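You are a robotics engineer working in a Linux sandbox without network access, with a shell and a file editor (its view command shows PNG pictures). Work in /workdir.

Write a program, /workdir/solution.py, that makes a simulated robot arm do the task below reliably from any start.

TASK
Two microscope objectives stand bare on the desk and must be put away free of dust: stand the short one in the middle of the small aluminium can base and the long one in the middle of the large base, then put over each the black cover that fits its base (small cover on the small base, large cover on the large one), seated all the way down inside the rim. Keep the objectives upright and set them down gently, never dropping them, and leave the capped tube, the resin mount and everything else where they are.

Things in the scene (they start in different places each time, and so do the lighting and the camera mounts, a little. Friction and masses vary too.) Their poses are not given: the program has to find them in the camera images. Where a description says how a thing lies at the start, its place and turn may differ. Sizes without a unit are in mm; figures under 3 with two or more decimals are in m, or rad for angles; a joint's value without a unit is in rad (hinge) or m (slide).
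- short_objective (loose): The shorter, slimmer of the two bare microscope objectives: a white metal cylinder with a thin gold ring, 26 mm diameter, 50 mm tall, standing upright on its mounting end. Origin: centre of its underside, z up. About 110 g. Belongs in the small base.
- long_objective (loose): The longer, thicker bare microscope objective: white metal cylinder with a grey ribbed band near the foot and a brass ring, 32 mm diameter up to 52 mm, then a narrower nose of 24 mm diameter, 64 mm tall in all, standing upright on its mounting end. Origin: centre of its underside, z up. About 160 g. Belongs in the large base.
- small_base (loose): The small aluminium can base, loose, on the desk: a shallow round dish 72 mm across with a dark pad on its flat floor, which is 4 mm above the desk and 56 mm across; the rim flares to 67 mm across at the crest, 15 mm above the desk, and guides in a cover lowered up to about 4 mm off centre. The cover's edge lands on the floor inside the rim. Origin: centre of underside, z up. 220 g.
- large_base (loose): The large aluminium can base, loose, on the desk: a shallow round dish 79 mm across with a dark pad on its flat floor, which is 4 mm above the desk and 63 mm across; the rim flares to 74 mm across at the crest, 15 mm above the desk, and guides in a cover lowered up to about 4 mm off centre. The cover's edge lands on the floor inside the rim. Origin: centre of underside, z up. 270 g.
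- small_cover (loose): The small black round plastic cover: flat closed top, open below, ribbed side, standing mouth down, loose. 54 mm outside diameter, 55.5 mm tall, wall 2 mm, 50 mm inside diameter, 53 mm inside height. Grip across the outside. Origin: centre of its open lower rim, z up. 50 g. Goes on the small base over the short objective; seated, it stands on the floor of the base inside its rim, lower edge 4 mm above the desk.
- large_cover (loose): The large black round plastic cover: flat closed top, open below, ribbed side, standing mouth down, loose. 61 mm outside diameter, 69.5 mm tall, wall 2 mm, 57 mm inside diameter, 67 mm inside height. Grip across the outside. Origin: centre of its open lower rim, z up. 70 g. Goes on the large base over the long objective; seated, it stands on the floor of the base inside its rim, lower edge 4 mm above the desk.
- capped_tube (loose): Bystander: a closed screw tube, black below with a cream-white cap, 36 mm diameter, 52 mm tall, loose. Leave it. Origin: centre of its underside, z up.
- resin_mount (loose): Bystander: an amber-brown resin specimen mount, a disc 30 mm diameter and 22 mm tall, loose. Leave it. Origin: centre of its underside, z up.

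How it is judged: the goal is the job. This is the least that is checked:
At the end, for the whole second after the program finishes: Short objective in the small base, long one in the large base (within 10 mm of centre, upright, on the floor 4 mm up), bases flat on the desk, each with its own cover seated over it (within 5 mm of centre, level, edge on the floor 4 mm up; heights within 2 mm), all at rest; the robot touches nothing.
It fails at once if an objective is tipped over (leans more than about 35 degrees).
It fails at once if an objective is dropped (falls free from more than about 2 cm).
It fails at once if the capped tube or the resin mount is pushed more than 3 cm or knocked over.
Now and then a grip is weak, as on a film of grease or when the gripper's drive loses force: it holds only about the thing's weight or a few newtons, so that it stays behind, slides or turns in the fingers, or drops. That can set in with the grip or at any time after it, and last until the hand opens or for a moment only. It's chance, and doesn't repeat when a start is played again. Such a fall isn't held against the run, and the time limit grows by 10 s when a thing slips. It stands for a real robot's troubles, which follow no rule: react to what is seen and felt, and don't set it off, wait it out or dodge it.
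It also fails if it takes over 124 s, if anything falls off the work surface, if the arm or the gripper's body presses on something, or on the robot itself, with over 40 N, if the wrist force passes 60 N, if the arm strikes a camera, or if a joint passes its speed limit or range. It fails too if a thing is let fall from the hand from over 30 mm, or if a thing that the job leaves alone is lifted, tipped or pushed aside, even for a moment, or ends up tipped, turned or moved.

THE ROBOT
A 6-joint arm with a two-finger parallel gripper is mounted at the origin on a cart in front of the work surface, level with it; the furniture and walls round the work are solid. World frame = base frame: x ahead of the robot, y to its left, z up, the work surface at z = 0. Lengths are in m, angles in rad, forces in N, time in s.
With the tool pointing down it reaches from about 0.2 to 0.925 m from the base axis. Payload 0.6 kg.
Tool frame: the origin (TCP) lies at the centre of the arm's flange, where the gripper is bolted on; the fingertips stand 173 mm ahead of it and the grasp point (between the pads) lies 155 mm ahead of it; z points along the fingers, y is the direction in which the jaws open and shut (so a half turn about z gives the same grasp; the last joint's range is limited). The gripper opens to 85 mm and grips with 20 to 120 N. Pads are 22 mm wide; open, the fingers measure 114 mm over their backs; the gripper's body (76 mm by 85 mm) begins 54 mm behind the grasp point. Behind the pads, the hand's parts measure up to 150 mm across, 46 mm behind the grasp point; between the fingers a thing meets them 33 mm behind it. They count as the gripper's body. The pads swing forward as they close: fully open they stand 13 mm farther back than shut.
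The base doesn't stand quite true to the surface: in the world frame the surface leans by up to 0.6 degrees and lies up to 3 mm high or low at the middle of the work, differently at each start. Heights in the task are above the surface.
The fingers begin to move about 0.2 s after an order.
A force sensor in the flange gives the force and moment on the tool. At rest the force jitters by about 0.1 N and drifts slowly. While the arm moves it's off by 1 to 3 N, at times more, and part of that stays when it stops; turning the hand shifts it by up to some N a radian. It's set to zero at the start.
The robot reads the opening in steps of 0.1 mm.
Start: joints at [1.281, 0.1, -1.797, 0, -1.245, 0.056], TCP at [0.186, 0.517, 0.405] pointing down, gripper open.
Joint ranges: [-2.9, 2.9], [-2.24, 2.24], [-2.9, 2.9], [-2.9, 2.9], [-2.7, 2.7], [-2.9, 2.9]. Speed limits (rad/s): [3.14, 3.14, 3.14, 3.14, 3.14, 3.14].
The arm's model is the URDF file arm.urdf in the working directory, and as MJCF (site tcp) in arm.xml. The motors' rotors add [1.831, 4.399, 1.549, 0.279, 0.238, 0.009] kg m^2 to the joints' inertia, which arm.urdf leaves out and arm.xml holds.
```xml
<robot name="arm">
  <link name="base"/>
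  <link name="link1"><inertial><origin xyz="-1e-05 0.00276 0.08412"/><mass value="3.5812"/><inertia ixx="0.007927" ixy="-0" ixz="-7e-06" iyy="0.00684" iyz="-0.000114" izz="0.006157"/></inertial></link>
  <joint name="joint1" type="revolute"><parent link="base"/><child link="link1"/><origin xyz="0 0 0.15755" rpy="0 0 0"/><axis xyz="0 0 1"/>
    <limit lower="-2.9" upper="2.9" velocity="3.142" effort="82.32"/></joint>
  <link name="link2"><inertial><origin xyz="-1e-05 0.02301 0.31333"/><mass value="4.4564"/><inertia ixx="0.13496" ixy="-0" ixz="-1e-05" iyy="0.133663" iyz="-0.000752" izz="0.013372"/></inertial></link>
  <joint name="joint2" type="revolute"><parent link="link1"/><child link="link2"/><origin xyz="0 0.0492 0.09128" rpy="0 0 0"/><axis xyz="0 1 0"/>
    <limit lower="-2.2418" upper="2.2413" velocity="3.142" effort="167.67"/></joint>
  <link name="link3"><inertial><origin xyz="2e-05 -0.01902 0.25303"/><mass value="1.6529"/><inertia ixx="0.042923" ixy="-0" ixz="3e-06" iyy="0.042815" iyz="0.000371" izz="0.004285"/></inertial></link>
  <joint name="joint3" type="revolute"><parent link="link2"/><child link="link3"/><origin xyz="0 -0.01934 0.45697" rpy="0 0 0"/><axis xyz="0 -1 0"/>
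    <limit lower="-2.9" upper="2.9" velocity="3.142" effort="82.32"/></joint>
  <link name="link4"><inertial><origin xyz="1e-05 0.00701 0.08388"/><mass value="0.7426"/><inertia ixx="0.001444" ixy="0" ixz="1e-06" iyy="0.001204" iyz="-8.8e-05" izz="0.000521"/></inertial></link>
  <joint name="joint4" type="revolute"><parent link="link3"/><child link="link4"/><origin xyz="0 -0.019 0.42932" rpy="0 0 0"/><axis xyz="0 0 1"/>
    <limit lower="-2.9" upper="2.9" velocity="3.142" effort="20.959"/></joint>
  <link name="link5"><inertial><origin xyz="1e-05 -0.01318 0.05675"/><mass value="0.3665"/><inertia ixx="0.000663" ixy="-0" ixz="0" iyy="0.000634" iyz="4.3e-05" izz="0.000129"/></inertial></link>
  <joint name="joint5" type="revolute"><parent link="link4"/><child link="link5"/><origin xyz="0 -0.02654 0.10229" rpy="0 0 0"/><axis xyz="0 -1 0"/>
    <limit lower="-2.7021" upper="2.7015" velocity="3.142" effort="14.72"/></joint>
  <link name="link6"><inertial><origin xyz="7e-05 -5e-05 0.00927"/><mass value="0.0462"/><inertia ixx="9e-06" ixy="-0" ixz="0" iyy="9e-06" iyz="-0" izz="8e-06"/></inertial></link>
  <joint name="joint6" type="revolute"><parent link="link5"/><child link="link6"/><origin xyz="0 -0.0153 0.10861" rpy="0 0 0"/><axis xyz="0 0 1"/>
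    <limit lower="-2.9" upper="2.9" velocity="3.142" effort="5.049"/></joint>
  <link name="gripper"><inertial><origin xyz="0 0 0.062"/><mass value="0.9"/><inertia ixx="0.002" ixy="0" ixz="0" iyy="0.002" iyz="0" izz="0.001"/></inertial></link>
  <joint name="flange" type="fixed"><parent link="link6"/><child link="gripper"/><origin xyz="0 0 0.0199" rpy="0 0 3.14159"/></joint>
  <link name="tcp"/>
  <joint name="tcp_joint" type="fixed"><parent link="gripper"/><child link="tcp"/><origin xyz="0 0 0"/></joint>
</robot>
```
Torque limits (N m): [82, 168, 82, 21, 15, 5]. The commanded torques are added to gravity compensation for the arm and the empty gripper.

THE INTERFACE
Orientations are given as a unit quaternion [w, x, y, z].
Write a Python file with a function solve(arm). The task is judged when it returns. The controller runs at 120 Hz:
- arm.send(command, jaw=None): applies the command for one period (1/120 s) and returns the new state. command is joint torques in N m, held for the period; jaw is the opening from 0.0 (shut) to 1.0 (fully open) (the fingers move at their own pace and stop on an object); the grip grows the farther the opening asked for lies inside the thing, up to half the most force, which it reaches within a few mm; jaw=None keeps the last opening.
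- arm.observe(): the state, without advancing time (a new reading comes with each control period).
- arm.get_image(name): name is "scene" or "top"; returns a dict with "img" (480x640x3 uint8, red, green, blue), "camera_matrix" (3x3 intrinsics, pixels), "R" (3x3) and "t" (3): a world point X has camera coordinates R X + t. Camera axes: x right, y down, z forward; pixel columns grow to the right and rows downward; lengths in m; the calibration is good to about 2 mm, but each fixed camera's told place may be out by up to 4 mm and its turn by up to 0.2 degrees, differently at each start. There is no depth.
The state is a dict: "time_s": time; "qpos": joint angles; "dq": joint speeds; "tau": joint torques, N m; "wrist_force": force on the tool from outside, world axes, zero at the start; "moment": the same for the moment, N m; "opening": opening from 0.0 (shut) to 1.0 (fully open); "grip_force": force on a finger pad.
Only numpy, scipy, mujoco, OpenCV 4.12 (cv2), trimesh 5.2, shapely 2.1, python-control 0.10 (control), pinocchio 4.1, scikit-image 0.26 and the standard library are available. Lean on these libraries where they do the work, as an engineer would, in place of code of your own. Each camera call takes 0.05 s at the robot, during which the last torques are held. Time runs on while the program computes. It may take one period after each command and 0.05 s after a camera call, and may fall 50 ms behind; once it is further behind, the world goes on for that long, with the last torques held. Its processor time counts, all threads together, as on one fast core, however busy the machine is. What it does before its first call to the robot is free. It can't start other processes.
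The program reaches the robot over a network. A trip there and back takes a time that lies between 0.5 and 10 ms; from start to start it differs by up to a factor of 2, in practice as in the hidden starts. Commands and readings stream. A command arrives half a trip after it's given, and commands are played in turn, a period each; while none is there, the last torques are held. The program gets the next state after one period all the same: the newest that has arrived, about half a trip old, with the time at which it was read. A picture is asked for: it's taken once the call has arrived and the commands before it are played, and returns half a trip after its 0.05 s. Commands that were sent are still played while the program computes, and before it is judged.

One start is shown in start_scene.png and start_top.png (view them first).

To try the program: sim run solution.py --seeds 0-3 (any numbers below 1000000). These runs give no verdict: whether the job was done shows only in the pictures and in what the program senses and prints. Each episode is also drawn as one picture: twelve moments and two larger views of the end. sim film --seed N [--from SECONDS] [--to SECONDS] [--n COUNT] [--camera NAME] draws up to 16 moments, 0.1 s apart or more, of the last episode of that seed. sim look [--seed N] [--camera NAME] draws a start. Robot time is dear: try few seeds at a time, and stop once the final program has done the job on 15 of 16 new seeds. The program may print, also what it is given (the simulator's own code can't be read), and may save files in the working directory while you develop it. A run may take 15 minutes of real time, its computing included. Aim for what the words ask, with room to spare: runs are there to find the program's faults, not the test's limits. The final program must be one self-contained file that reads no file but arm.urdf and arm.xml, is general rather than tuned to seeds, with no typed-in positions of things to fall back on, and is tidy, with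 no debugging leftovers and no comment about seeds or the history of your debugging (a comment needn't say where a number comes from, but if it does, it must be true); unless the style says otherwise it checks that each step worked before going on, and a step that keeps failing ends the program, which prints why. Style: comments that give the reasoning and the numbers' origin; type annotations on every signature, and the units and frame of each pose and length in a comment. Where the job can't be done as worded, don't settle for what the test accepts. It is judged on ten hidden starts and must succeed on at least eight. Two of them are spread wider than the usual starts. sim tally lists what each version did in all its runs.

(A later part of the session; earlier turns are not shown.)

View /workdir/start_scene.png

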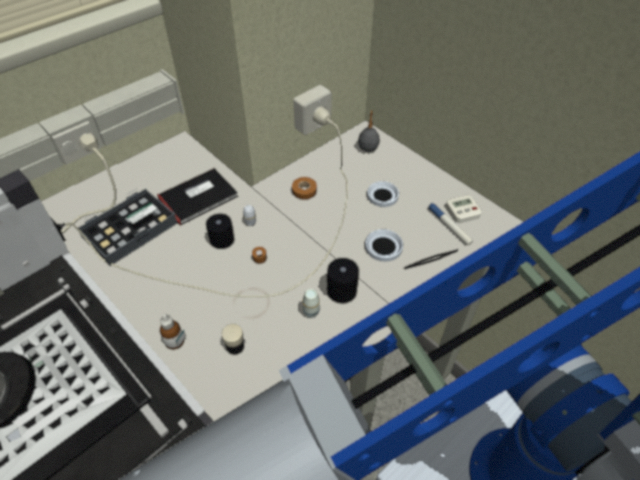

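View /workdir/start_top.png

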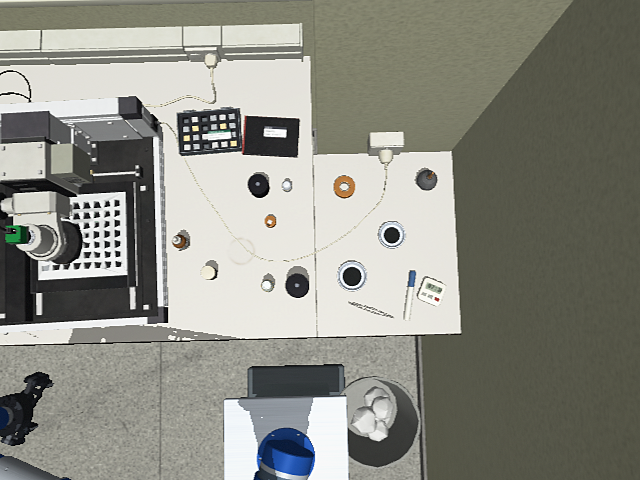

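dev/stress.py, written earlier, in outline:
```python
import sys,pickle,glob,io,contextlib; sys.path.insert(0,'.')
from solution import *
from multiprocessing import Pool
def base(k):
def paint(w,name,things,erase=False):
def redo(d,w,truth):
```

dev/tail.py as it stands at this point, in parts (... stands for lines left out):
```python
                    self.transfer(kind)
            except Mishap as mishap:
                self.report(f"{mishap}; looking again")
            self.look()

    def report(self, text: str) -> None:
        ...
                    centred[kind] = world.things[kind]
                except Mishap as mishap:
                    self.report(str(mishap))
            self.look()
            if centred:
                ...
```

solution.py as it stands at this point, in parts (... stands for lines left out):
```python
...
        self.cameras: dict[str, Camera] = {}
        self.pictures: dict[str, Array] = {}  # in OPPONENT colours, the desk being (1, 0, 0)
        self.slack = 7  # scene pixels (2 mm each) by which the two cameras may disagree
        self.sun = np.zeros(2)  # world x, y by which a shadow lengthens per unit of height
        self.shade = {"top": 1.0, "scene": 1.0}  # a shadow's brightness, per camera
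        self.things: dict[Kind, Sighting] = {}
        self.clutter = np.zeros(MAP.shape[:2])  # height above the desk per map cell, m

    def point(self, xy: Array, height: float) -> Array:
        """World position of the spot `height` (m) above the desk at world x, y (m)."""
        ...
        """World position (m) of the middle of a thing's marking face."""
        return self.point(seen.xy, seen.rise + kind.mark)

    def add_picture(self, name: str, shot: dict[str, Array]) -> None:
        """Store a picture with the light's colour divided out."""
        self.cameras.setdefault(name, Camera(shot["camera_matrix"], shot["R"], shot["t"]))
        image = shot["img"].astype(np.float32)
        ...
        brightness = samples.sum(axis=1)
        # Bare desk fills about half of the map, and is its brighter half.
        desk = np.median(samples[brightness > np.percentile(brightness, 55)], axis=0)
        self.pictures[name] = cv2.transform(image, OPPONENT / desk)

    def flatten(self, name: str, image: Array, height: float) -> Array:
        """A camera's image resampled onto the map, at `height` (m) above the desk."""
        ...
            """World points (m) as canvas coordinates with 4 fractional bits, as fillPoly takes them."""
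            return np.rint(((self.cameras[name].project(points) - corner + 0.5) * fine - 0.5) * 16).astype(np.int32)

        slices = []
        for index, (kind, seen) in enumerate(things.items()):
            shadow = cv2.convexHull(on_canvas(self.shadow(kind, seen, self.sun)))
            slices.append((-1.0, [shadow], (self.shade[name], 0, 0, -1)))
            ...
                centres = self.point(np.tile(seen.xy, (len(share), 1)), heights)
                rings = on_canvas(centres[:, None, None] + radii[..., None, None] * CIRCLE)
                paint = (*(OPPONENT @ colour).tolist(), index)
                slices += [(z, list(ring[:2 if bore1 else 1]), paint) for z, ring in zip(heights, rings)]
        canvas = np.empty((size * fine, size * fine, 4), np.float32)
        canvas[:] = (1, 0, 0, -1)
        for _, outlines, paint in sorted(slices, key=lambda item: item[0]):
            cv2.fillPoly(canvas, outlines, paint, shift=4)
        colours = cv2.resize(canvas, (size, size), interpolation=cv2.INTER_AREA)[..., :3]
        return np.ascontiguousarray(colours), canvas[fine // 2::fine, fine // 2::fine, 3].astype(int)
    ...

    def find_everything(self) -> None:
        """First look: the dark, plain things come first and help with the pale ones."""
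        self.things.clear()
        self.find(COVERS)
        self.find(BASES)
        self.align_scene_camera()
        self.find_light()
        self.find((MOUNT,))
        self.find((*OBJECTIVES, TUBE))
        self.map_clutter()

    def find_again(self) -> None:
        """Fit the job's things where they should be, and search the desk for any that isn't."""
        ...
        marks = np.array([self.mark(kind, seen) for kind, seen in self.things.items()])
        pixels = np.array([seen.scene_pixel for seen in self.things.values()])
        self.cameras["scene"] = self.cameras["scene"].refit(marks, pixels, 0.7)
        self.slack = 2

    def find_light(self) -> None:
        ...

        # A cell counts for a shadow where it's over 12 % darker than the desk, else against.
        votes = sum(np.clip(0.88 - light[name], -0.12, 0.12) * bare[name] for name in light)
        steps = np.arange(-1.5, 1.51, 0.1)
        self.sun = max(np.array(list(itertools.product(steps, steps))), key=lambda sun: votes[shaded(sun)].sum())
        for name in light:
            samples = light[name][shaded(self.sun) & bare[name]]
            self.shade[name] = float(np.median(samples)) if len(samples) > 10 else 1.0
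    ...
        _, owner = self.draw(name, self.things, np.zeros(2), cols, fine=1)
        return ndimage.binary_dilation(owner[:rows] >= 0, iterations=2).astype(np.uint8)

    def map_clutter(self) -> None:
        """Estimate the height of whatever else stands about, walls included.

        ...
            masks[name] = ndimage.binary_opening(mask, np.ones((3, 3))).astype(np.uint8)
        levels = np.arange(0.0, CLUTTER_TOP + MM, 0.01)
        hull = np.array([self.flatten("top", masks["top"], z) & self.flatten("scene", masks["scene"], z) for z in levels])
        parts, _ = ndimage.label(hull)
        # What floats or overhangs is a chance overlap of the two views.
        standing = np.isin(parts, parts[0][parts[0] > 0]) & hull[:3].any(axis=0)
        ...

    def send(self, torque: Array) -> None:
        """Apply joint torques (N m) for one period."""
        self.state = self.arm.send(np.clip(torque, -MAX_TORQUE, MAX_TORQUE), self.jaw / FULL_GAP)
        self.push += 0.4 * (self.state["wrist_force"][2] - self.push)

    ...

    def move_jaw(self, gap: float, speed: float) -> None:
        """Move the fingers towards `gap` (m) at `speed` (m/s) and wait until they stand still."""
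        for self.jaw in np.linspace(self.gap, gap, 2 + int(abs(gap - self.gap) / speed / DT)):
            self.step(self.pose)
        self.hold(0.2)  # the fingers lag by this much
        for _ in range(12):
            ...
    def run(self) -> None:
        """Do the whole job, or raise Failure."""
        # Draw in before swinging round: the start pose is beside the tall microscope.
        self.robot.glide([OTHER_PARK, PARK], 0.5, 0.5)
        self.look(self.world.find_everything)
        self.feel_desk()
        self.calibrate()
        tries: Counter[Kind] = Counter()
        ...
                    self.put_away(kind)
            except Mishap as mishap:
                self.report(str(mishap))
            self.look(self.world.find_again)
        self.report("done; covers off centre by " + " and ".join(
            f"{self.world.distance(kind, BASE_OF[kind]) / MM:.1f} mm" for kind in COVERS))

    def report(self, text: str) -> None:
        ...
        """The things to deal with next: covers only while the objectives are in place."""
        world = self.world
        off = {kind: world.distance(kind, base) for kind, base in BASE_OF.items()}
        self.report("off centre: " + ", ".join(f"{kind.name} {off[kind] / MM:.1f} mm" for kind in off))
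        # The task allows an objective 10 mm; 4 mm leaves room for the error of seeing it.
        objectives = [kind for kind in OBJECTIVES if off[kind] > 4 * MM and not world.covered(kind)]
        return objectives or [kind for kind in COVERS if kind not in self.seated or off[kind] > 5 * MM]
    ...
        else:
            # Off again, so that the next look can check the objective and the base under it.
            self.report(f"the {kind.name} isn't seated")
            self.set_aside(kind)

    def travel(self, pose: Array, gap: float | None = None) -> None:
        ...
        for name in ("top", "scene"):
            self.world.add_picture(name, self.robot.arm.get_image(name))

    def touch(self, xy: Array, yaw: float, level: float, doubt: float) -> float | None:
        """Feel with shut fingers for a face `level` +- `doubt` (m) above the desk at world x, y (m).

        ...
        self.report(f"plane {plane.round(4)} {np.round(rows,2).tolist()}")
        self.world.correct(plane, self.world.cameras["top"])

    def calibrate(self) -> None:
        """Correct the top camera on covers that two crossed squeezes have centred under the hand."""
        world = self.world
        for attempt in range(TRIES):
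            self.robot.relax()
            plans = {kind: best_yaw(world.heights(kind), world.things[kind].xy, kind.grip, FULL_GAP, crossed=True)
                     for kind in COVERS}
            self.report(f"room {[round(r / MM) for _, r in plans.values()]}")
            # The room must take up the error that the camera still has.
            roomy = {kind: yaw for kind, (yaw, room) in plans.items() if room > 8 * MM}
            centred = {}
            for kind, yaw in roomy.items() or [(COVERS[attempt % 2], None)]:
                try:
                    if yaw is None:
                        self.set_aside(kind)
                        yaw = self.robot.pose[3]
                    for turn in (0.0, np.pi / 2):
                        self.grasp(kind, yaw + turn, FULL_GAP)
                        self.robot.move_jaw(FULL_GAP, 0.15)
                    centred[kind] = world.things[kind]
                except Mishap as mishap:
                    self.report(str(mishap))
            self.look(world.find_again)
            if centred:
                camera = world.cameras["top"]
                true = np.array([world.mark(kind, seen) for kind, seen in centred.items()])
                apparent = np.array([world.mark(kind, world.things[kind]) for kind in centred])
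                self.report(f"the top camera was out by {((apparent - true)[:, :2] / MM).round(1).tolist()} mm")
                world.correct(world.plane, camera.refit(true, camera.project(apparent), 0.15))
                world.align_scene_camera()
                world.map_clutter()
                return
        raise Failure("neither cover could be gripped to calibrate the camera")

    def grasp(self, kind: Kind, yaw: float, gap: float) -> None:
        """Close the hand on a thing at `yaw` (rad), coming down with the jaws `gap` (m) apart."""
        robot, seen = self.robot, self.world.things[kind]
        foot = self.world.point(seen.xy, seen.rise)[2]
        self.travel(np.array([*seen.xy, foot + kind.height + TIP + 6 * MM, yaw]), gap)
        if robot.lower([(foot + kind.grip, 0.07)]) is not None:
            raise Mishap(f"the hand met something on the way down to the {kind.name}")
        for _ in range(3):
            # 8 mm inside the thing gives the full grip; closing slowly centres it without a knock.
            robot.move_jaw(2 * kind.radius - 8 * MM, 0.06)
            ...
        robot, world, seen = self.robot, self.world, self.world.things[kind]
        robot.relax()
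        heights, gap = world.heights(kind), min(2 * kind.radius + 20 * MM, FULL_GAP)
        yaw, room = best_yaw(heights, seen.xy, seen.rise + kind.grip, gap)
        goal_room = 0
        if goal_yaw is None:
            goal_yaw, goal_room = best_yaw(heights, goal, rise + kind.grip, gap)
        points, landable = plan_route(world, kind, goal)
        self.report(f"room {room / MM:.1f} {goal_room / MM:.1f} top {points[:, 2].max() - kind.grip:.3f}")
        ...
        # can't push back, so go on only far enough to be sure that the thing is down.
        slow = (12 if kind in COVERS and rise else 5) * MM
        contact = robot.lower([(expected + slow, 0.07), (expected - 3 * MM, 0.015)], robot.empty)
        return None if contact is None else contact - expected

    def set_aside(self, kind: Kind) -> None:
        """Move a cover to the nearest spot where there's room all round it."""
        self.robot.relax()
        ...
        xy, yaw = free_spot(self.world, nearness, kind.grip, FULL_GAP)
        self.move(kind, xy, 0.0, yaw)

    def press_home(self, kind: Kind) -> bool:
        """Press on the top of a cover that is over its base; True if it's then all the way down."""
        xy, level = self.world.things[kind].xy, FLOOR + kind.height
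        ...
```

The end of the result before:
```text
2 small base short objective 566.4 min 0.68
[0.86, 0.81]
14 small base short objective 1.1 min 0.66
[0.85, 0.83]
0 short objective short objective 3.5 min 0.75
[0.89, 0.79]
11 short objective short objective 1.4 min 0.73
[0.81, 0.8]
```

```bash
cd /workdir; cat > dev/s3.py <<'E'
import sys; sys.path.insert(0,'dev')
from stress import *
def job(k):
    d,w=base(k); T=dict(w.things); s='%2d sun %s %s'%(k,w.sun.round(2),np.round(list(w.shade.values()),2))
    for K in (SHORT,LONG,TUBE):
        v=World(); v.__dict__.update(w.__dict__)
        o=[w.examine(K,xy).score for xy in w.candidates(K) if np.linalg.norm(xy-T[K].xy)>.02]
        s+='  %.2f/%.2f %s'%(T[K].score,max(o),np.round(w.cameras['scene'].project(w.mark(K,T[K]))-T[K].scene_pixel,1))
    return s
if __name__=='__main__': print(*Pool(4).map(job,range(16)),sep='\n')
E
export OMP_NUM_THREADS=1 OPENBLAS_NUM_THREADS=1; python dev/s3.py
python - <<'E'
s=open('solution.py').read()
def rep(a,b):
    global s
    assert s.count(a)>=1,a
    s=s.replace(a,b)
rep('''                slices += [(z, list(ring[:2 if bore1 else 1]), paint) for z, ring in zip(heights, rings)]
''','''                slices += [(z, list(ring[:2 if bore1 else 1]), paint) for z, ring in zip(heights, rings)]
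                if z1 > z0 and not bore1 and lit.any():
                    paint = (*(OPPONENT @ colour * glow).tolist(), index)
                    slices += [(z, [ring[0, lit]], paint) for z, ring in zip(heights[:-1], rings)]
''')
rep('''        slices = []
        for index''','''        # The third of a wall that faces the light is brighter, the more so the lower the light.
        slant = np.linalg.norm(self.sun)
        lit = CIRCLE[:, :2] @ self.sun < -slant / 2
        glow = 1 + 0.8 * slant * (1 / self.shade[name] - 1)
        slices = []
        for index''')
rep('''        steps = np.arange(-1.5, 1.51, 0.1)
        self.sun = max(np.array(list(itertools.product(steps, steps))), key=lambda sun: votes[shaded(sun)].sum())
''','''        self.sun = np.zeros(2)
        for step, count in ((0.15, 12), (0.04, 4)):  # coarsely, then finely
            trials = self.sun + step * np.array(list(itertools.product(range(-count, count + 1), repeat=2)))
            self.sun = max(trials, key=lambda sun: votes[shaded(sun)].sum())
''')
open('solution.py','w').write(s)
E
python dev/s3.py
```

```text
 0 sun [ 0.  -0.2] [0.49 0.67]  0.90/0.60 [-0.3  0.1]  0.89/0.59 [-0.7  0.4]  0.92/0.62 [-0.2  0.2]
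 1 sun [-0.2  0.2] [0.6  0.77]  0.89/0.63 [-0.8  0.1]  0.91/0.69 [-0.4 -0.8]  0.89/0.63 [-0.3 -1.5]
 2 sun [ 0.  -0.6] [0.54 0.51]  0.83/0.67 [ 0.1 -2. ]  0.86/0.65 [-0.9 -0.4]  0.87/0.57 [ 0.6 -0.7]
 3 sun [0. 0.] [1. 1.]  0.90/0.67 [ 0.1 -1.4]  0.85/0.64 [-0.   0.9]  0.91/0.59 [-0.3  0.6]
 4 sun [ 0.  -0.1] [1. 1.]  0.85/0.69 [-0.1 -0.1]  0.88/0.66 [-0.2  0.3]  0.82/0.58 [-0.2  0.3]
 5 sun [0.1 0.2] [0.87 0.75]  0.88/0.67 [-1.1  0.6]  0.89/0.67 [-0.8  0.9]  0.76/0.56 [-0.6  1. ]
 6 sun [-0.2  0. ] [0.78 0.76]  0.89/0.60 [-0.2 -0.3]  0.90/0.70 [-0.3  1. ]  0.87/0.62 [-0.2  0.5]
 7 sun [-0.1  0. ] [1. 1.]  0.92/0.69 [-0.  -0.4]  0.88/0.66 [-0.1  0.4]  0.87/0.57 [ 0.4 -0.1]
 8 sun [ 0.1 -0.1] [1. 1.]  0.87/0.69 [ 0.2 -0.6]  0.89/0.64 [-0.2  0.1]  0.86/0.58 [-0.   0.2]
 9 sun [-0.3  0. ] [0.65 0.67]  0.92/0.66 [-0.2 -0.2]  0.90/0.71 [-0.8  0.4]  0.91/0.65 [-0.4  0.8]
10 sun [0.1 0.2] [0.95 0.72]  0.83/0.59 [ 0.1 -0.8]  0.85/0.62 [-0.2  0.1]  0.81/0.61 [0.  0.1]
11 sun [-0.7 -0.6] [0.64 0.6 ]  0.79/0.63 [-1.8 -0.7]  0.81/0.75 [-1.4 -0.3]  0.94/0.64 [-0.7 -0.1]
12 sun [0.  0.1] [1. 1.]  0.91/0.54 [-0.6 -1.1]  0.91/0.69 [-0.4  0.4]  0.84/0.58 [-0.2  0.3]
13 sun [0.1 0.1] [1.   0.84]  0.86/0.69 [-0.2 -1. ]  0.89/0.63 [-0.1  0.1]  0.90/0.58 [0.1 0. ]
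14 sun [0.3 0.2] [0.6  0.68]  0.84/0.66 [ 0.5 -0.7]  0.86/0.61 [0.4 0.2]  0.93/0.64 [0.2 0. ]
15 sun [0.  0.2] [0.74 0.66]  0.87/0.64 [-0.4  0.6]  0.90/0.63 [-1.   1.9]  0.84/0.58 [-0.1  3. ]
 0 sun [ 0.   -0.19] [0.49 0.67]  0.91/0.61 [-0.2  0.1]  0.90/0.60 [-0.6  0.4]  0.92/0.62 [-0.2  0.2]
 1 sun [-0.15  0.19] [0.56 0.69]  0.90/0.65 [-0.8  0.3]  0.92/0.71 [-0.4 -0.7]  0.89/0.64 [-0.3 -1.4]
 2 sun [-0.04 -0.52] [0.54 0.51]  0.87/0.70 [ 0.3 -1.6]  0.90/0.69 [-0.7 -0.1]  0.87/0.54 [ 0.5 -0.4]
 3 sun [ 0.   -0.08] [1. 1.]  0.90/0.67 [ 0.1 -1.4]  0.85/0.64 [-0.   0.9]  0.91/0.59 [-0.3  0.6]
 4 sun [-0.04 -0.07] [1. 1.]  0.85/0.69 [-0.1 -0.1]  0.88/0.66 [-0.2  0.3]  0.82/0.58 [-0.2  0.3]
 5 sun [0.07 0.19] [0.7  0.71]  0.89/0.67 [-1.1  0.7]  0.88/0.67 [-0.7  1. ]  0.81/0.57 [-0.6  0.8]
 6 sun [-0.19  0.04] [0.74 0.73]  0.90/0.62 [-0.1 -0.2]  0.89/0.70 [-0.3  1.2]  0.88/0.63 [-0.1  0.5]
 7 sun [-0.12  0.  ] [1. 1.]  0.92/0.69 [-0.  -0.4]  0.88/0.66 [-0.1  0.4]  0.87/0.57 [ 0.4 -0.1]
 8 sun [ 0.08 -0.08] [1. 1.]  0.87/0.69 [ 0.2 -0.6]  0.89/0.64 [-0.2  0.1]  0.86/0.58 [-0.   0.2]
 9 sun [-0.26 -0.04] [0.64 0.65]  0.93/0.68 [-0.2 -0.2]  0.90/0.72 [-0.8  0.3]  0.91/0.65 [-0.4  0.8]
10 sun [0.11 0.19] [1.   0.73]  0.81/0.59 [-0.  -0.8]  0.84/0.61 [-0.3 -0. ]  0.79/0.61 [-0.   0.1]
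11 sun [-0.68 -0.64] [0.64 0.6 ]  0.88/0.74 [-0.9 -0.1]  0.83/0.76 [-1.2 -0.3]  0.94/0.64 [-0.6  0. ]
12 sun [0.   0.12] [1. 1.]  0.91/0.54 [-0.6 -1.1]  0.91/0.69 [-0.4  0.4]  0.84/0.58 [-0.2  0.3]
13 sun [-0.11 -0.04] [1.   0.86]  0.86/0.69 [ 0.1 -1. ]  0.88/0.64 [0.1 0.1]  0.90/0.58 [0.5 0. ]
14 sun [0.26 0.19] [0.52 0.65]  0.87/0.73 [ 0.6 -0.8]  0.88/0.60 [0.4 0.3]  0.93/0.62 [0.1 0.1]
15 sun [0.   0.23] [0.78 0.72]  0.88/0.64 [-0.4  0.6]  0.89/0.63 [-1.   1.9]  0.83/0.56 [-0.   2.9]
```

```bash
cd /workdir; python - <<'E'
s=open('solution.py').read()
def rep(a,b):
    global s
    assert s.count(a)>=1,a
    s=s.replace(a,b)
def between(a,b,new):
    global s
    i=s.index(a); j=s.index(b,i) if b else len(s); s=s[:i]+new+s[j:]
rep("self.slack = 2","self.slack = 3")
rep('''shot: dict[str, Array]) -> None:
        """Store a picture with the light's colour divided out."""''','''shot: dict[str, Array], merge: bool) -> None:
        """Store a picture with the light's colour divided out.

        With `merge`, pixels that were clearly brighter in the last picture are kept: if only
        the arm has moved between the two, that removes its shadow.
        """''')
rep('''        self.pictures[name] = cv2.transform(image, OPPONENT / desk)
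''','''        picture = cv2.transform(image, OPPONENT / desk)
        if merge:
            picture = np.where(self.pictures[name][..., :1] > picture[..., :1] + 0.05, self.pictures[name], picture)
        self.pictures[name] = picture
''')
rep("        self.things.clear()\n","")
rep('''        self.find((*OBJECTIVES, TUBE))
        self.map_clutter()''','''        self.find((*OBJECTIVES, TUBE))
        self.outlines = {name: self.outline_clutter(name) for name in self.pictures}
        self.map_clutter()''')
rep('''        self.clutter = np.zeros(''','''        self.outlines: dict[str, Array] = {}  # per camera, the pixels that show clutter
        self.clutter = np.zeros(''')
between("    def map_clutter(","        parts, _ =",'''    def outline_clutter(self, name: str) -> Array:
        """Mask of the pixels of a camera's picture that may show something solid but unknown."""
        picture = self.pictures[name]
        light, tint = picture[..., 0], np.hypot(picture[..., 1], picture[..., 2])
        if name == "top":
            # Shadows are grey and lie over 40 % of the way from the darkest black to the desk.
            black = np.percentile(self.flatten(name, picture, 0.0)[..., 0], 2)
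            mask = (light < black + 0.4 * (1 - black)) | (tint > 0.2)
            # A well-lit wall passes for a shadow but for its breadth (31 pixels are 80 mm).
            mask |= cv2.morphologyEx((light < 0.8).astype(np.uint8), cv2.MORPH_OPEN, np.ones((31, 31))) > 0
            mask &= ~ndimage.binary_dilation(self.hidden(name), iterations=2)
        else:
            mask = (light < 0.8) | (tint > 0.12)  # this view only limits the height, so be generous
        # Fill in pale caps and labels, then drop hairlines such as the cable and the seam.
        mask = remove_small_holes(ndimage.binary_closing(mask, iterations=2), max_size=150)
        return ndimage.binary_opening(mask, np.ones((3, 3))).astype(np.uint8)

    def map_clutter(self) -> None:
        """Estimate the height of whatever else stands about, walls included.

        A spot in space can be solid only if it lies within the outlines in both views
        (a visual hull), so the heights err on the high side.
        """
        levels = np.arange(0.0, CLUTTER_TOP + MM, 10 * MM)
        hull = np.array([self.flatten("top", self.outlines["top"], level)
                         & self.flatten("scene", self.outlines["scene"], level) for level in levels])
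''')
between("        self.robot.glide([OTHER_PARK, PARK]","        self.feel_desk()",'''        for park in (OTHER_PARK, PARK):
            self.robot.glide([park], 0.5, 0.5)
            self.photograph(merge=park is PARK)
        self.world.find_everything()
''')
between("    def look(","    def touch(",'''    def photograph(self, merge: bool = False) -> None:
        """Take both pictures; see `World.add_picture` for `merge`."""
        self.robot.relax()
        for name in ("top", "scene"):
            self.world.add_picture(name, self.robot.arm.get_image(name), merge)

    def look(self) -> None:
        """Get out of the way and find the job's things again."""
        self.travel(PARK)
        self.photograph()
        try:
            self.world.find_again()
        except Failure as failure:
            # The arm's shadow may lie across the thing; from the other side it falls elsewhere.
            self.report(f"{failure}; looking from the other side")
            self.robot.glide([OTHER_PARK], 0.5, 0.5)
            self.photograph(merge=True)
            self.robot.glide([PARK], 0.5, 0.5)
            self.robot.relax()
            self.world.find_again()

''')
rep("self.look(self.world.find_again)","self.look()")
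between("    def calibrate(","    def grasp(",'''    def calibrate(self) -> None:
        """Correct the top camera on covers whose true place the hand has fixed."""
        world = self.world
        for attempt in range(TRIES):
            centred = {}
            try:
                for kind, yaw in (self.roomy_covers() or self.make_room(COVERS[attempt % 2])).items():
                    # Each squeeze slides the cover to the middle of the jaws in one direction.
                    for turn in (0.0, np.pi / 2):
                        self.grasp(kind, yaw + turn, FULL_GAP)
                        self.robot.move_jaw(FULL_GAP, 0.15)
                    centred[kind] = world.things[kind]
            except Mishap as mishap:
                self.report(str(mishap))
            self.look()
            true = np.array([world.mark(kind, seen) for kind, seen in centred.items()])
            apparent = np.array([world.mark(kind, world.things[kind]) for kind in centred])
            if centred and np.abs(apparent - true).max() < 14 * MM:  # more can't be the camera's fault
                self.report(f"the top camera was out by {((apparent - true)[:, :2] / MM).round(1).tolist()} mm")
                camera = world.cameras["top"]
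                world.correct(world.plane, camera.refit(true, camera.project(apparent), 0.15))
                world.align_scene_camera()
                world.map_clutter()
                return
        raise Failure("the camera couldn't be calibrated on either cover")

    def roomy_covers(self) -> dict[Kind, float]:
        """The covers that can be squeezed crosswise where they stand, each with its first yaw (rad)."""
        self.robot.relax()
        plans = {kind: best_yaw(self.world.heights(kind), self.world.things[kind].xy, kind.grip, FULL_GAP, crossed=True)
                 for kind in COVERS}
        return {kind: yaw for kind, (yaw, room) in plans.items() if room > 8 * MM}  # the camera's error

    def make_room(self, kind: Kind) -> dict[Kind, float]:
        """Move a cover to the nearest spot with room all round; returns as `roomy_covers` does."""
        self.robot.relax()
        nearness = -np.linalg.norm(MAP - self.world.things[kind].xy, axis=-1)
        xy, yaw = free_spot(self.world, nearness, kind.grip, FULL_GAP)
        self.move(kind, xy, 0.0, yaw)
        return {kind: yaw}

''')
between("    def set_aside(","    def press_home(","")
rep("self.set_aside(kind)","self.make_room(kind)")
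rep("TRIES = 4","TRIES = 5")
import re
s=re.sub(r' *print\("   seen.*\n','',s)
s=re.sub(r' *self.report\(f"(plane|room) .*\n','',s)
rep('''        yaw, room = best_yaw(heights, seen.xy, seen.rise + kind.grip, gap)
        goal_room = 0
''','''        yaw, _ = best_yaw(heights, seen.xy, seen.rise + kind.grip, gap)
''')
rep("goal_yaw, goal_room =","goal_yaw, _ =")
rep('''        self.report("off centre: " + ", ".join(f"{kind.name} {off[kind] / MM:.1f} mm" for kind in off))
''','')
rep('''        self.report("done; covers off centre by " + " and ".join(
            f"{self.world.distance(kind, BASE_OF[kind]) / MM:.1f} mm" for kind in COVERS))''','''        self.report("done; last seen off centre: " + ", ".join(
            f"{kind.name} {self.world.distance(kind, base) / MM:.1f} mm" for kind, base in BASE_OF.items()))''')
rep('''        for self.jaw in np.linspace(self.gap, gap, 2 + int(abs(gap - self.gap) / speed / DT)):
''','''        for jaw in np.linspace(self.gap, gap, 2 + int(abs(gap - self.gap) / speed / DT)):
            self.jaw = float(jaw)
''')
rep("self.jaw / FULL_GAP)","min(self.jaw / FULL_GAP, 1.0))")
rep('''        return None if contact is None else contact - expected
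''','''        if contact is not None and contact - expected > SAG + 10 * MM:
            raise Failure(f"something is in the way; letting go would drop the {kind.name}")
        return None if contact is None else contact - expected
''')
open('solution.py','w').write(s)
E
cat solution.py; awk 'length>120' solution.py
```

```text
"""Stand two microscope objectives in their can bases and put the covers over them.

1. Look: draw each thing as the two cameras should see it and find where that matches.
2. Calibrate by touch. The cameras can be 8 mm out and the desk 6 mm, while the rim forgives
   4 mm. Three touches give the desk's plane; squeezing the covers from two sides puts
   them exactly under the hand, and a second look then corrects the top camera.
3. Carry each thing low and round the others, and lower it until the wrist feels it land.
4. Look again, and redo whatever slipped or isn't in place.

Units are m, rad, N and s unless marked. "World" is the robot's base frame (x ahead, y left,
z up). A hand pose is (x, y, z, yaw): the grasp point in the world, fingers straight down,
with the tool's x axis at yaw from the world's, so that the jaws shut at right angles to yaw.
"""
from __future__ import annotations

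import itertools
from collections import Counter
from collections.abc import Callable
from dataclasses import dataclass, replace
from typing import Any

import cv2
import mujoco
import numpy as np
from scipy import ndimage
from scipy.optimize import least_squares
from scipy.spatial.transform import Rotation
from skimage.feature import peak_local_max
from skimage.graph import route_through_array
from skimage.morphology import convex_hull_image, disk, remove_small_holes

cv2.setNumThreads(1)  # the time of all threads is charged, so more of them gain nothing

Array = np.ndarray
MM = 1e-3


class Failure(Exception):
    """The job can't go on."""


class Mishap(Exception):
    """A step went wrong, but it can be tried again after a fresh look."""


# ---------------------------------------------------------------------------
# The things
# ---------------------------------------------------------------------------

Colour = tuple[float, float, float]  # red, green, blue as shares of the bare desk's
# A band of a turned shape, in mm above the thing's underside and from its axis:
# (bottom, top, radius at bottom, radius at top, bore at bottom, bore at top, colour).
Band = tuple[float, float, float, float, float, float, Colour]

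# Sizes come from the task; colours and the details it omits (pads, tapers, dots) are
# read off camera pictures. Matching ignores brightness and contrast, so they can be rough.
BLACK, LID, SIDE = (0.12, 0.12, 0.12), (0.2, 0.2, 0.21), (0.53, 0.53, 0.55)
SLOPE, FACE = (0.7, 0.71, 0.75), (1.04, 1.07, 1.14)
FLOOR = 4 * MM  # a base's floor above the desk, m


@dataclass(frozen=True)
class Kind:
    """Shape and looks of one thing."""

    name: str
    radius: float  # greatest radius, m
    height: float  # m
    mark: float  # height of the face that locates it best from above, m
    bands: tuple[Band, ...]
    grip: float = 0.0  # height of the grasp point above its underside, m


def base_kind(name: str, radius: float, pad: float) -> Kind:
    """A dish of the given outer and pad radius (mm); the rim is alike on both."""
    return Kind(name, radius * MM, 15 * MM, FLOOR, (
        (0, 4, radius, radius, 0, 0, SIDE),
        (4, 4, radius - 8, radius - 8, 0, 0, FACE),
        (4, 4, pad, pad, 0, 0, LID),
        (4, 15, radius, radius, radius - 8, radius - 2.5, SLOPE),
        (15, 15, radius, radius, radius - 2.5, radius - 2.5, (0.85, 0.86, 0.9))))


def cover_kind(name: str, radius: float, height: float) -> Kind:
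    """A cover (mm). Gripped 13 mm below its top, the palm and the base's rim stay clear."""
    return Kind(name, radius * MM, height * MM, height * MM, (
        (0, height, radius, radius, 0, 0, BLACK),
        (height, height, radius, radius, 0, 0, LID),
        (height, height, 5, 5, 0, 0, SLOPE)), (height - 13) * MM)


# The objectives' grip heights keep the fingertips (18 mm lower) above the rim (11 mm
# above the floor) and the palm (33 mm higher) off the lens.
SHORT = Kind("short objective", 13 * MM, 50 * MM, 50 * MM, (
    (0, 40, 12.5, 12.5, 0, 0, SIDE),
    (40, 50, 12.5, 7, 0, 0, SLOPE),
    (50, 50, 7, 7, 0, 0, FACE)), 34 * MM)
LONG = Kind("long objective", 16 * MM, 64 * MM, 64 * MM, (
    (0, 32, 16, 16, 0, 0, SIDE),
    (32, 36, 15.5, 15.5, 0, 0, (0.68, 0.62, 0.5)),
    (36, 52, 14.5, 14.5, 0, 0, (0.62, 0.62, 0.63)),
    (52, 64, 12, 11, 0, 0, SLOPE),
    (64, 64, 10, 10, 0, 0, FACE)), 39 * MM)
SMALL_BASE, LARGE_BASE = base_kind("small base", 36, 21), base_kind("large base", 39.5, 24.5)
SMALL_COVER, LARGE_COVER = cover_kind("small cover", 27, 55.5), cover_kind("large cover", 30.5, 69.5)
TUBE = Kind("capped tube", 18 * MM, 52 * MM, 52 * MM, (
    (0, 34, 17, 17, 0, 0, LID),
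    (34, 52, 18, 18, 0, 0, (0.58, 0.57, 0.52)),
    (52, 52, 16.5, 16.5, 0, 0, (1.03, 1.02, 0.94))))
MOUNT = Kind("resin mount", 15 * MM, 22 * MM, 22 * MM, (
    (0, 22, 15, 15, 0, 0, (0.42, 0.29, 0.19)),
    (22, 22, 15, 15, 0, 0, (0.78, 0.5, 0.26)),
    (22, 22, 5, 5, 0, 0, FACE)))
BASE_OF = {SHORT: SMALL_BASE, LONG: LARGE_BASE, SMALL_COVER: SMALL_BASE, LARGE_COVER: LARGE_BASE}
OBJECTIVES, COVERS, BASES = (SHORT, LONG), (SMALL_COVER, LARGE_COVER), (SMALL_BASE, LARGE_BASE)

# ---------------------------------------------------------------------------
# Seeing
# ---------------------------------------------------------------------------

# The map: the part of the desk plane that the arm works in, world frame, m.
CELL = 3 * MM
MAP_X, MAP_Y = np.arange(0.24, 0.90, CELL), np.arange(-0.54, 0.40, CELL)
MAP = np.stack(np.meshgrid(MAP_X, MAP_Y, indexing="ij"), axis=-1)
CIRCLE = np.array([[np.cos(a), np.sin(a), 0.0] for a in np.linspace(0, 2 * np.pi, 32, endpoint=False)])
GOOD_MATCH = 0.7  # in trial pictures true matches scored over 0.75 and strangers under 0.7
CLUTTER_TOP = 0.13  # m above the desk; clutter that reaches this is taken for a wall
# Brightness and two colour differences, the latter boosted as the desk is so neutral.
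OPPONENT = np.array([[1 / 3, 1 / 3, 1 / 3], [1.0, 0.0, -1.0], [-0.5, 1.0, -0.5]], np.float32)


@dataclass(frozen=True)
class Camera:
    """A pinhole camera: a world point X (m) has camera coordinates R X + t."""

    K: Array
    R: Array
    t: Array

    def project(self, points: Array) -> Array:
        """Pixels of world points (m)."""
        rays = (points @ self.R.T + self.t) @ self.K.T
        return rays[..., :2] / rays[..., 2:]

    def lift(self, pixel: Array, z: float) -> Array:
        """World x, y (m) of the point at world height z (m) seen at a pixel."""
        eye, ray = -self.R.T @ self.t, self.R.T @ np.linalg.solve(self.K, np.append(pixel, 1.0))
        return (eye + ray * (z - eye[2]) / ray[2])[:2]

    def refit(self, points: Array, pixels: Array, noise: float) -> Camera:
        """The likeliest true camera, given world points (m) seen at pixels (+- noise).

        The priors, 3 mm and 0.15 degrees, are a little under the task's error bounds.
        """
        def moved(change: Array) -> Camera:
            turn = Rotation.from_rotvec(change[3:] * np.radians(0.15)).as_matrix()
            return Camera(self.K, turn @ self.R, turn @ self.t + change[:3] * 3 * MM)

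        def misfit(change: Array) -> Array:
            return np.append((moved(change).project(points) - pixels) / noise, change)

        return moved(least_squares(misfit, np.zeros(6)).x)


@dataclass(frozen=True)
class Sighting:
    """Where a thing was seen and how well it matched."""

    xy: Array  # its axis, world frame, m
    rise: float = 0.0  # its underside above the desk, m
    score: float = 0.0  # correlation with its drawing, mean of the two views
    scene_pixel: Array | None = None  # its mark in the scene picture


class World:
    """What is known of the desk: its plane, the things on it and the clutter."""

    def __init__(self) -> None:
        self.plane = np.zeros(3)  # world z of the desk = plane . (1, x, y), m
        self.cameras: dict[str, Camera] = {}
        self.pictures: dict[str, Array] = {}  # in OPPONENT colours, the desk being (1, 0, 0)
        self.slack = 7  # scene pixels (2 mm each) by which the two cameras may disagree
        self.sun = np.zeros(2)  # world x, y by which a shadow lengthens per unit of height
        self.shade = {"top": 1.0, "scene": 1.0}  # a shadow's brightness, per camera
        self.things: dict[Kind, Sighting] = {}
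        self.outlines: dict[str, Array] = {}  # per camera, the pixels that show clutter
        self.clutter = np.zeros(MAP.shape[:2])  # height above the desk per map cell, m

    def point(self, xy: Array, height: float) -> Array:
        """World position of the spot `height` (m) above the desk at world x, y (m)."""
        z = self.plane[0] + xy @ self.plane[1:] + height
        return np.concatenate([xy, np.asarray(z)[..., None]], axis=-1)

    def mark(self, kind: Kind, seen: Sighting) -> Array:
        """World position (m) of the middle of a thing's marking face."""
        return self.point(seen.xy, seen.rise + kind.mark)

    def add_picture(self, name: str, shot: dict[str, Array], merge: bool) -> None:
        """Store a picture with the light's colour divided out.

        With `merge`, pixels that were clearly brighter in the last picture are kept: if only
        the arm has moved between the two, that removes its shadow.
        """
        self.cameras.setdefault(name, Camera(shot["camera_matrix"], shot["R"], shot["t"]))
        image = shot["img"].astype(np.float32)
        samples = self.flatten(name, image, 0.0)[::4, ::4].reshape(-1, 3)
        brightness = samples.sum(axis=1)
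        # Bare desk fills about half of the map, and is its brighter half.
        desk = np.median(samples[brightness > np.percentile(brightness, 55)], axis=0)
        picture = cv2.transform(image, OPPONENT / desk)
        if merge:
            picture = np.where(self.pictures[name][..., :1] > picture[..., :1] + 0.05, self.pictures[name], picture)
        self.pictures[name] = picture

    def flatten(self, name: str, image: Array, height: float) -> Array:
        """A camera's image resampled onto the map, at `height` (m) above the desk."""
        corners = MAP[[0, 0, -1, -1], [0, -1, 0, -1]]
        cells = (corners - MAP[0, 0])[:, ::-1] / CELL
        pixels = self.cameras[name].project(self.point(corners, height))
        warp = cv2.getPerspectiveTransform(pixels.astype(np.float32), cells.astype(np.float32))
        return cv2.warpPerspective(image, warp, (len(MAP_Y), len(MAP_X)))

    def shadow(self, kind: Kind, seen: Sighting, sun: Array) -> Array:
        """World points (m) on the desk whose convex hull is a thing's shadow."""
        rims = np.array([(band[i], band[2 + i]) for band in kind.bands for i in (0, 1)]) * MM
        centres = self.point(seen.xy + (seen.rise + rims[:, :1]) * sun, 0.0)
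        return (centres[:, None] + rims[:, 1, None, None] * CIRCLE).reshape(-1, 3)

    def draw(self, name: str, things: dict[Kind, Sighting], corner: Array, size: int, fine: int = 3) -> tuple[Array, Array]:
        """Draw things into a square window of a camera's picture, `corner` its first pixel.

        Returns the colours and, per pixel, the index of the thing seen there (-1: none).
        Both cameras look down, so painting thin slices from the bottom up hides correctly.
        """
        def on_canvas(points: Array) -> Array:
            """World points (m) as canvas coordinates with 4 fractional bits, as fillPoly takes them."""
            return np.rint(((self.cameras[name].project(points) - corner + 0.5) * fine - 0.5) * 16).astype(np.int32)

        # The third of a wall that faces the light is brighter, the more so the lower the light.
        slant = np.linalg.norm(self.sun)
        lit = CIRCLE[:, :2] @ self.sun < -slant / 2
        glow = 1 + 0.8 * slant * (1 / self.shade[name] - 1)
        slices = []
        for index, (kind, seen) in enumerate(things.items()):
            shadow = cv2.convexHull(on_canvas(self.shadow(kind, seen, self.sun)))
            slices.append((-1.0, [shadow], (self.shade[name], 0, 0, -1)))
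            for z0, z1, r0, r1, bore0, bore1, colour in kind.bands:
                share = np.linspace(0, 1, 1 + int(np.ceil((z1 - z0) / 3)))
                heights = seen.rise + (z0 + share * (z1 - z0)) * MM
                radii = np.stack([r0 + share * (r1 - r0), bore0 + share * (bore1 - bore0)], axis=1) * MM
                centres = self.point(np.tile(seen.xy, (len(share), 1)), heights)
                rings = on_canvas(centres[:, None, None] + radii[..., None, None] * CIRCLE)
                paint = (*(OPPONENT @ colour).tolist(), index)
                slices += [(z, list(ring[:2 if bore1 else 1]), paint) for z, ring in zip(heights, rings)]
                if z1 > z0 and not bore1 and lit.any():
                    paint = (*(OPPONENT @ colour * glow).tolist(), index)
                    slices += [(z, [ring[0, lit]], paint) for z, ring in zip(heights[:-1], rings)]
        canvas = np.empty((size * fine, size * fine, 4), np.float32)
        canvas[:] = (1, 0, 0, -1)
        for _, outlines, paint in sorted(slices, key=lambda item: item[0]):
            cv2.fillPoly(canvas, outlines, paint, shift=4)
        colours = cv2.resize(canvas, (size, size), interpolation=cv2.INTER_AREA)[..., :3]
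        return np.ascontiguousarray(colours), canvas[fine // 2::fine, fine // 2::fine, 3].astype(int)

    def correlate(self, name: str, kind: Kind, seen: Sighting, reach: int, near: dict[Kind, Sighting]) -> Array:
        """Correlation of a thing's drawing with a picture, for shifts of +- `reach` pixels."""
        camera = self.cameras[name]
        middle = self.point(seen.xy, seen.rise + kind.height / 2)
        scale = camera.K[0, 0] / (camera.R @ middle + camera.t)[2]  # pixels per m
        half = int(np.hypot(kind.radius, kind.height / 2) * scale) + 3
        centre = np.rint(camera.project(middle))
        drawing, owner = self.draw(name, {kind: seen, **near}, centre - half, 2 * half + 1)
        if name == "scene":
            drawing = cv2.GaussianBlur(drawing, (0, 0), 1.2)  # that camera is out of focus
        # Compare the thing and a narrow border, which keeps most of its shadow out, and
        # skip its neighbours: they would match by themselves. Only its own base is a backdrop.
        others = [i for i, other in enumerate(near, 1) if other is not BASE_OF.get(kind)]
        mask = ndimage.binary_dilation(owner == 0, iterations=2) & ~ndimage.binary_dilation(np.isin(owner, others))
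        if mask.sum() < 20:
            return np.zeros((2 * reach + 1,) * 2)
        window = cv2.getRectSubPix(self.pictures[name], (2 * (half + reach) + 1,) * 2, tuple(centre))
        weights = mask.astype(np.float32)
        pattern = (drawing - drawing[mask].mean(axis=0)) * weights[..., None]
        means = cv2.filter2D(window, -1, weights / weights.sum())[half:-half, half:-half]
        power = cv2.matchTemplate((window ** 2).sum(axis=2), weights / weights.sum(), cv2.TM_CCORR)
        # The added variance keeps faint stains on the bare desk from matching anything well.
        variance = np.maximum(power - (means ** 2).sum(axis=2), 0) + 0.05 ** 2
< truncated lines 288-721 >
...           self.hold(0.05)
            if before - felt < 0.7 * MM:
                return felt
        return None

    def move_jaw(self, gap: float, speed: float) -> None:
        """Move the fingers towards `gap` (m) at `speed` (m/s) and wait until they stand still."""
        for jaw in np.linspace(self.gap, gap, 2 + int(abs(gap - self.gap) / speed / DT)):
            self.jaw = float(jaw)
            self.step(self.pose)
        self.hold(0.2)  # the fingers lag by this much
        for _ in range(12):
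            before = self.gap
            self.hold(0.08)
            if abs(self.gap - before) < 0.15 * MM:
                return


# ---------------------------------------------------------------------------
# The job
# ---------------------------------------------------------------------------

TRAVEL = 0.16  # world z of the empty hand's grasp point; its tips then clear CLUTTER_TOP
# Hand poses, right and left of the base, from which the arm leaves both cameras' views free.
PARK, OTHER_PARK = from_polar(np.array([[0.3, -0.87, 0.18, 0.0], [0.3, 1.22, 0.2, 0.0]]))
TRIES = 5  # per thing
FIRM = 30.0  # N on a pad; a sound grip reads about 60 N, a failing one under 20 N


class Job:
    """The task's steps and the checks on them."""

    def __init__(self, arm: Any) -> None:
        self.robot, self.world = Robot(arm), World()
        self.seated: set[Kind] = set()  # covers felt to stand on their base's floor

    def run(self) -> None:
        """Do the whole job, or raise Failure."""
        # Draw in before swinging round: the start pose is beside the tall microscope.
        for park in (OTHER_PARK, PARK):
            self.robot.glide([park], 0.5, 0.5)
            self.photograph(merge=park is PARK)
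        self.world.find_everything()
        self.feel_desk()
        self.calibrate()
        tries: Counter[Kind] = Counter()
        while todo := self.outstanding():
            try:
                for kind in todo:
                    tries[kind] += 1
                    if tries[kind] > TRIES:
                        raise Failure(f"the {kind.name} isn't in place after {TRIES} tries")
                    self.put_away(kind)
            except Mishap as mishap:
                self.report(str(mishap))
            self.look()
        self.report("done; last seen off centre: " + ", ".join(
            f"{kind.name} {self.world.distance(kind, base) / MM:.1f} mm" for kind, base in BASE_OF.items()))

    def report(self, text: str) -> None:
        """Print a line of progress."""
        print(f"[{self.robot.state['time_s']:5.1f} s] {text}")

    def outstanding(self) -> list[Kind]:
        """The things to deal with next: covers only while the objectives are in place."""
        world = self.world
        off = {kind: world.distance(kind, base) for kind, base in BASE_OF.items()}
        # The task allows an objective 10 mm; 4 mm leaves room for the error of seeing it.
        objectives = [kind for kind in OBJECTIVES if off[kind] > 4 * MM and not world.covered(kind)]
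        return objectives or [kind for kind in COVERS if kind not in self.seated or off[kind] > 5 * MM]

    def put_away(self, kind: Kind) -> None:
        """Take one thing a step towards its place."""
        base = BASE_OF[kind]
        self.seated.discard(kind)
        if kind in OBJECTIVES or not self.world.covered(base):
            landed_true = self.move(kind, self.world.things[base].xy, FLOOR)
            if landed_true and kind in COVERS:
                self.seated.add(kind)
        elif self.world.distance(kind, base) < 5 * MM and self.press_home(kind):
            self.seated.add(kind)
        else:
            # Off again, so that the next look can check the objective and the base under it.
            self.report(f"the {kind.name} isn't seated")
            self.make_room(kind)

    def travel(self, pose: Array, gap: float | None = None) -> None:
        """Take the empty hand up, across and down to a pose, setting the jaws' gap (m) aloft."""
        robot = self.robot
        up = robot.at_height(max(robot.pose[2], TRAVEL))
        if gap is not None and gap != robot.jaw:
            robot.glide([up], 0.3)
            robot.jaw = gap
        robot.glide([up, np.array([*pose[:2], TRAVEL, pose[3]]), pose], np.array([0.3, 0.55, 0.3]), 0.4)
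        robot.hold(0.1)
        if abs(robot.gap - robot.jaw) > MM:
            robot.move_jaw(robot.jaw, 1.0)

    def photograph(self, merge: bool = False) -> None:
        """Take both pictures; see `World.add_picture` for `merge`."""
        self.robot.relax()
        for name in ("top", "scene"):
            self.world.add_picture(name, self.robot.arm.get_image(name), merge)

    def look(self) -> None:
        """Get out of the way and find the job's things again."""
        self.travel(PARK)
        self.photograph()
        try:
            self.world.find_again()
        except Failure as failure:
            # The arm's shadow may lie across the thing; from the other side it falls elsewhere.
            self.report(f"{failure}; looking from the other side")
            self.robot.glide([OTHER_PARK], 0.5, 0.5)
            self.photograph(merge=True)
            self.robot.glide([PARK], 0.5, 0.5)
            self.robot.relax()
            self.world.find_again()

    def touch(self, xy: Array, yaw: float, level: float, doubt: float) -> float | None:
        """Feel with shut fingers for a face `level` +- `doubt` (m) above the desk at world x, y (m).

        Returns its world z (m), or None if nothing is felt.
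        """
        z = self.world.point(xy, level)[2] + TIP
        self.travel(np.array([*xy, z + doubt + 2 * MM, yaw]), 0.0)
        contact = self.robot.lower([(z - doubt - 3 * MM, 0.02)])
        return None if contact is None else contact - TIP

    def feel_desk(self) -> None:
        """Fit the desk's plane to touches at three bare spots round the work."""
        places = np.array([self.world.things[kind].xy for kind in (*BASE_OF, *BASES)])
        (near, right), (far, left) = places.min(axis=0), places.max(axis=0)
        spots = [free_spot(self.world, -np.linalg.norm(MAP - corner, axis=-1), TIP, 0.0)
                 for corner in ((near, right), (far, (left + right) / 2), (near, left))]
        rows, levels = [], []
        for xy, yaw in spots:
            z = self.touch(xy, yaw, 0.0, 8 * MM)  # 3 mm, and 0.6 degrees over 0.45 m
            if z is None:
                raise Failure("the desk isn't where it should be")
            rows.append([1.0, *xy])
            levels.append(z)
        # Allowing 0.3 mm for a touch and 0.01 for the slope keeps the latter sensible even
        # if the spots lie almost in line.
        plane = np.linalg.lstsq(np.vstack([rows, 0.3 * MM / 0.01 * np.eye(3)[1:]]), [*levels, 0, 0])[0]
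        self.world.correct(plane, self.world.cameras["top"])

    def calibrate(self) -> None:
        """Correct the top camera on covers whose true place the hand has fixed."""
        world = self.world
        for attempt in range(TRIES):
            centred = {}
            try:
                for kind, yaw in (self.roomy_covers() or self.make_room(COVERS[attempt % 2])).items():
                    # Each squeeze slides the cover to the middle of the jaws in one direction.
                    for turn in (0.0, np.pi / 2):
                        self.grasp(kind, yaw + turn, FULL_GAP)
                        self.robot.move_jaw(FULL_GAP, 0.15)
                    centred[kind] = world.things[kind]
            except Mishap as mishap:
                self.report(str(mishap))
            self.look()
            true = np.array([world.mark(kind, seen) for kind, seen in centred.items()])
            apparent = np.array([world.mark(kind, world.things[kind]) for kind in centred])
            if centred and np.abs(apparent - true).max() < 14 * MM:  # more can't be the camera's fault
                self.report(f"the top camera was out by {((apparent - true)[:, :2] / MM).round(1).tolist()} mm")
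                camera = world.cameras["top"]
                world.correct(world.plane, camera.refit(true, camera.project(apparent), 0.15))
                world.align_scene_camera()
                world.map_clutter()
                return
        raise Failure("the camera couldn't be calibrated on either cover")

    def roomy_covers(self) -> dict[Kind, float]:
        """The covers that can be squeezed crosswise where they stand, each with its first yaw (rad)."""
        self.robot.relax()
        plans = {kind: best_yaw(self.world.heights(kind), self.world.things[kind].xy, kind.grip, FULL_GAP, crossed=True)
                 for kind in COVERS}
        return {kind: yaw for kind, (yaw, room) in plans.items() if room > 8 * MM}  # the camera's error

    def make_room(self, kind: Kind) -> dict[Kind, float]:
        """Move a cover to the nearest spot with room all round; returns as `roomy_covers` does."""
        self.robot.relax()
        nearness = -np.linalg.norm(MAP - self.world.things[kind].xy, axis=-1)
        xy, yaw = free_spot(self.world, nearness, kind.grip, FULL_GAP)
        self.move(kind, xy, 0.0, yaw)
        return {kind: yaw}

    def grasp(self, kind: Kind, yaw: float, gap: float) -> None:
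        """Close the hand on a thing at `yaw` (rad), coming down with the jaws `gap` (m) apart."""
        robot, seen = self.robot, self.world.things[kind]
        foot = self.world.point(seen.xy, seen.rise)[2]
        self.travel(np.array([*seen.xy, foot + kind.height + TIP + 6 * MM, yaw]), gap)
        if robot.lower([(foot + kind.grip, 0.07)]) is not None:
            raise Mishap(f"the hand met something on the way down to the {kind.name}")
        for _ in range(3):
            # 8 mm inside the thing gives the full grip; closing slowly centres it without a knock.
            robot.move_jaw(2 * kind.radius - 8 * MM, 0.06)
            width, force = robot.gap, robot.state["grip_force"]
            fits = -4 * MM < width - 2 * kind.radius < 2 * MM  # a sound grip reads 1 to 2.5 mm short
            if fits and force > FIRM:
                return
            self.report(f"poor grip on the {kind.name}: {width / MM:.1f} mm wide, {force:.0f} N")
            robot.move_jaw(gap, 0.15)
            if not fits:
                break
        raise Mishap(f"the {kind.name} couldn't be gripped")

    def move(self, kind: Kind, goal: Array, rise: float, goal_yaw: float | None = None) -> bool:
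        """Stand a thing at world x, y (m) on a face `rise` (m) above the desk.

        Returns whether it was felt to land at that height.
        """
        robot, world, seen = self.robot, self.world, self.world.things[kind]
        robot.relax()
        heights, gap = world.heights(kind), min(2 * kind.radius + 20 * MM, FULL_GAP)
        yaw, _ = best_yaw(heights, seen.xy, seen.rise + kind.grip, gap)
        if goal_yaw is None:
            goal_yaw, _ = best_yaw(heights, goal, rise + kind.grip, gap)
        points, landable = plan_route(world, kind, goal)
        route = np.column_stack([points, np.linspace(yaw, goal_yaw, len(points))])
        self.grasp(kind, yaw, gap)
        stop = self.carry(route, landable)
        arrived = stop == len(route) - 1
        rise = rise if arrived else seen.rise if stop == 0 else 0.0
        error = None if robot.empty() else self.land(kind, rise)
        lost = robot.empty()
        world.things[kind] = Sighting(robot.pose[:2], rise)
        robot.move_jaw(2 * kind.radius + 14 * MM, 0.1)
        if lost:
            raise Mishap(f"the {kind.name} slipped from the hand")
        if not arrived:
            raise Mishap(f"the grip on the {kind.name} weakened, so it was put down on the way")
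        self.report(f"{kind.name} set down " + ("without firm contact" if error is None else f"{error / MM:+.1f} mm high"))
        return error is not None and abs(error) < 1.5 * MM

    def carry(self, route: Array, landable: Array) -> int:
        """Follow a route of hand poses and return the index at which to put the thing down.

        That is the last, unless the grip fails: then it's the nearest landable one.
        """
        robot, width = self.robot, self.robot.gap

        def failing() -> bool:
            return robot.state["grip_force"] < FIRM or robot.gap < width - 2.5 * MM

        if robot.glide(route[:1], 0.12, 0.3, failing):
            return 0
        if not robot.glide(route[1:], 0.18, 0.4, failing):
            return len(route) - 1
        here = int(np.linalg.norm(route[:, :2] - robot.pose[:2], axis=1).argmin())
        options = np.flatnonzero(landable)
        stop = int(options[np.abs(options - here).argmin()])
        if stop != here or stop in (0, len(route) - 1):
            robot.glide(route[np.linspace(here, stop, abs(stop - here) + 1).astype(int)], 0.18, 0.2, robot.empty)
        return stop

    def land(self, kind: Kind, rise: float) -> float | None:
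        """Lower the held thing onto a face `rise` (m) above the desk.

        Returns by how much (m) higher than expected it was felt to land, None if it wasn't felt.
        """
        robot = self.robot
        expected = self.world.point(robot.pose[:2], rise + kind.grip)[2]
        # Slowly for the last stretch, which for a cover takes in the rim's flare. A weak grip
        # can't push back, so go on only far enough to be sure that the thing is down.
        slow = (12 if kind in COVERS and rise else 5) * MM
        contact = robot.lower([(expected + slow, 0.07), (expected - 3 * MM, 0.015)], robot.empty)
        if contact is not None and contact - expected > SAG + 10 * MM:
            raise Failure(f"something is in the way; letting go would drop the {kind.name}")
        return None if contact is None else contact - expected

    def press_home(self, kind: Kind) -> bool:
        """Press on the top of a cover that is over its base; True if it's then all the way down."""
        xy, level = self.world.things[kind].xy, FLOOR + kind.height
        self.robot.relax()
        yaw, _ = best_yaw(self.world.heights(kind), xy, level + TIP, 0.0)
        top = self.touch(xy, yaw, level + 5 * MM, 7 * MM)  # on the rim it would stand 11 mm higher
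        if top is None:
            return False
        error = top - self.world.point(xy, level)[2]
        self.report(f"{kind.name} pressed: its top is {error / MM:+.1f} mm high")
        return abs(error) < 1.5 * MM


def solve(arm: Any) -> None:
    """Put both objectives away, and say how it went."""
    job = Job(arm)
    try:
        job.run()
    except Failure as failure:
        job.report(f"stopped: {failure}")
    def draw(self, name: str, things: dict[Kind, Sighting], corner: Array, size: int, fine: int = 3) -> tuple[Array, Array]:
        return cv2.matchTemplate(window, pattern, cv2.TM_CCORR) / np.sqrt(variance * weights.sum() * (pattern ** 2).sum())
        self.report(f"{kind.name} set down " + ("without firm contact" if error is None else f"{error / MM:+.1f} mm high"))
```

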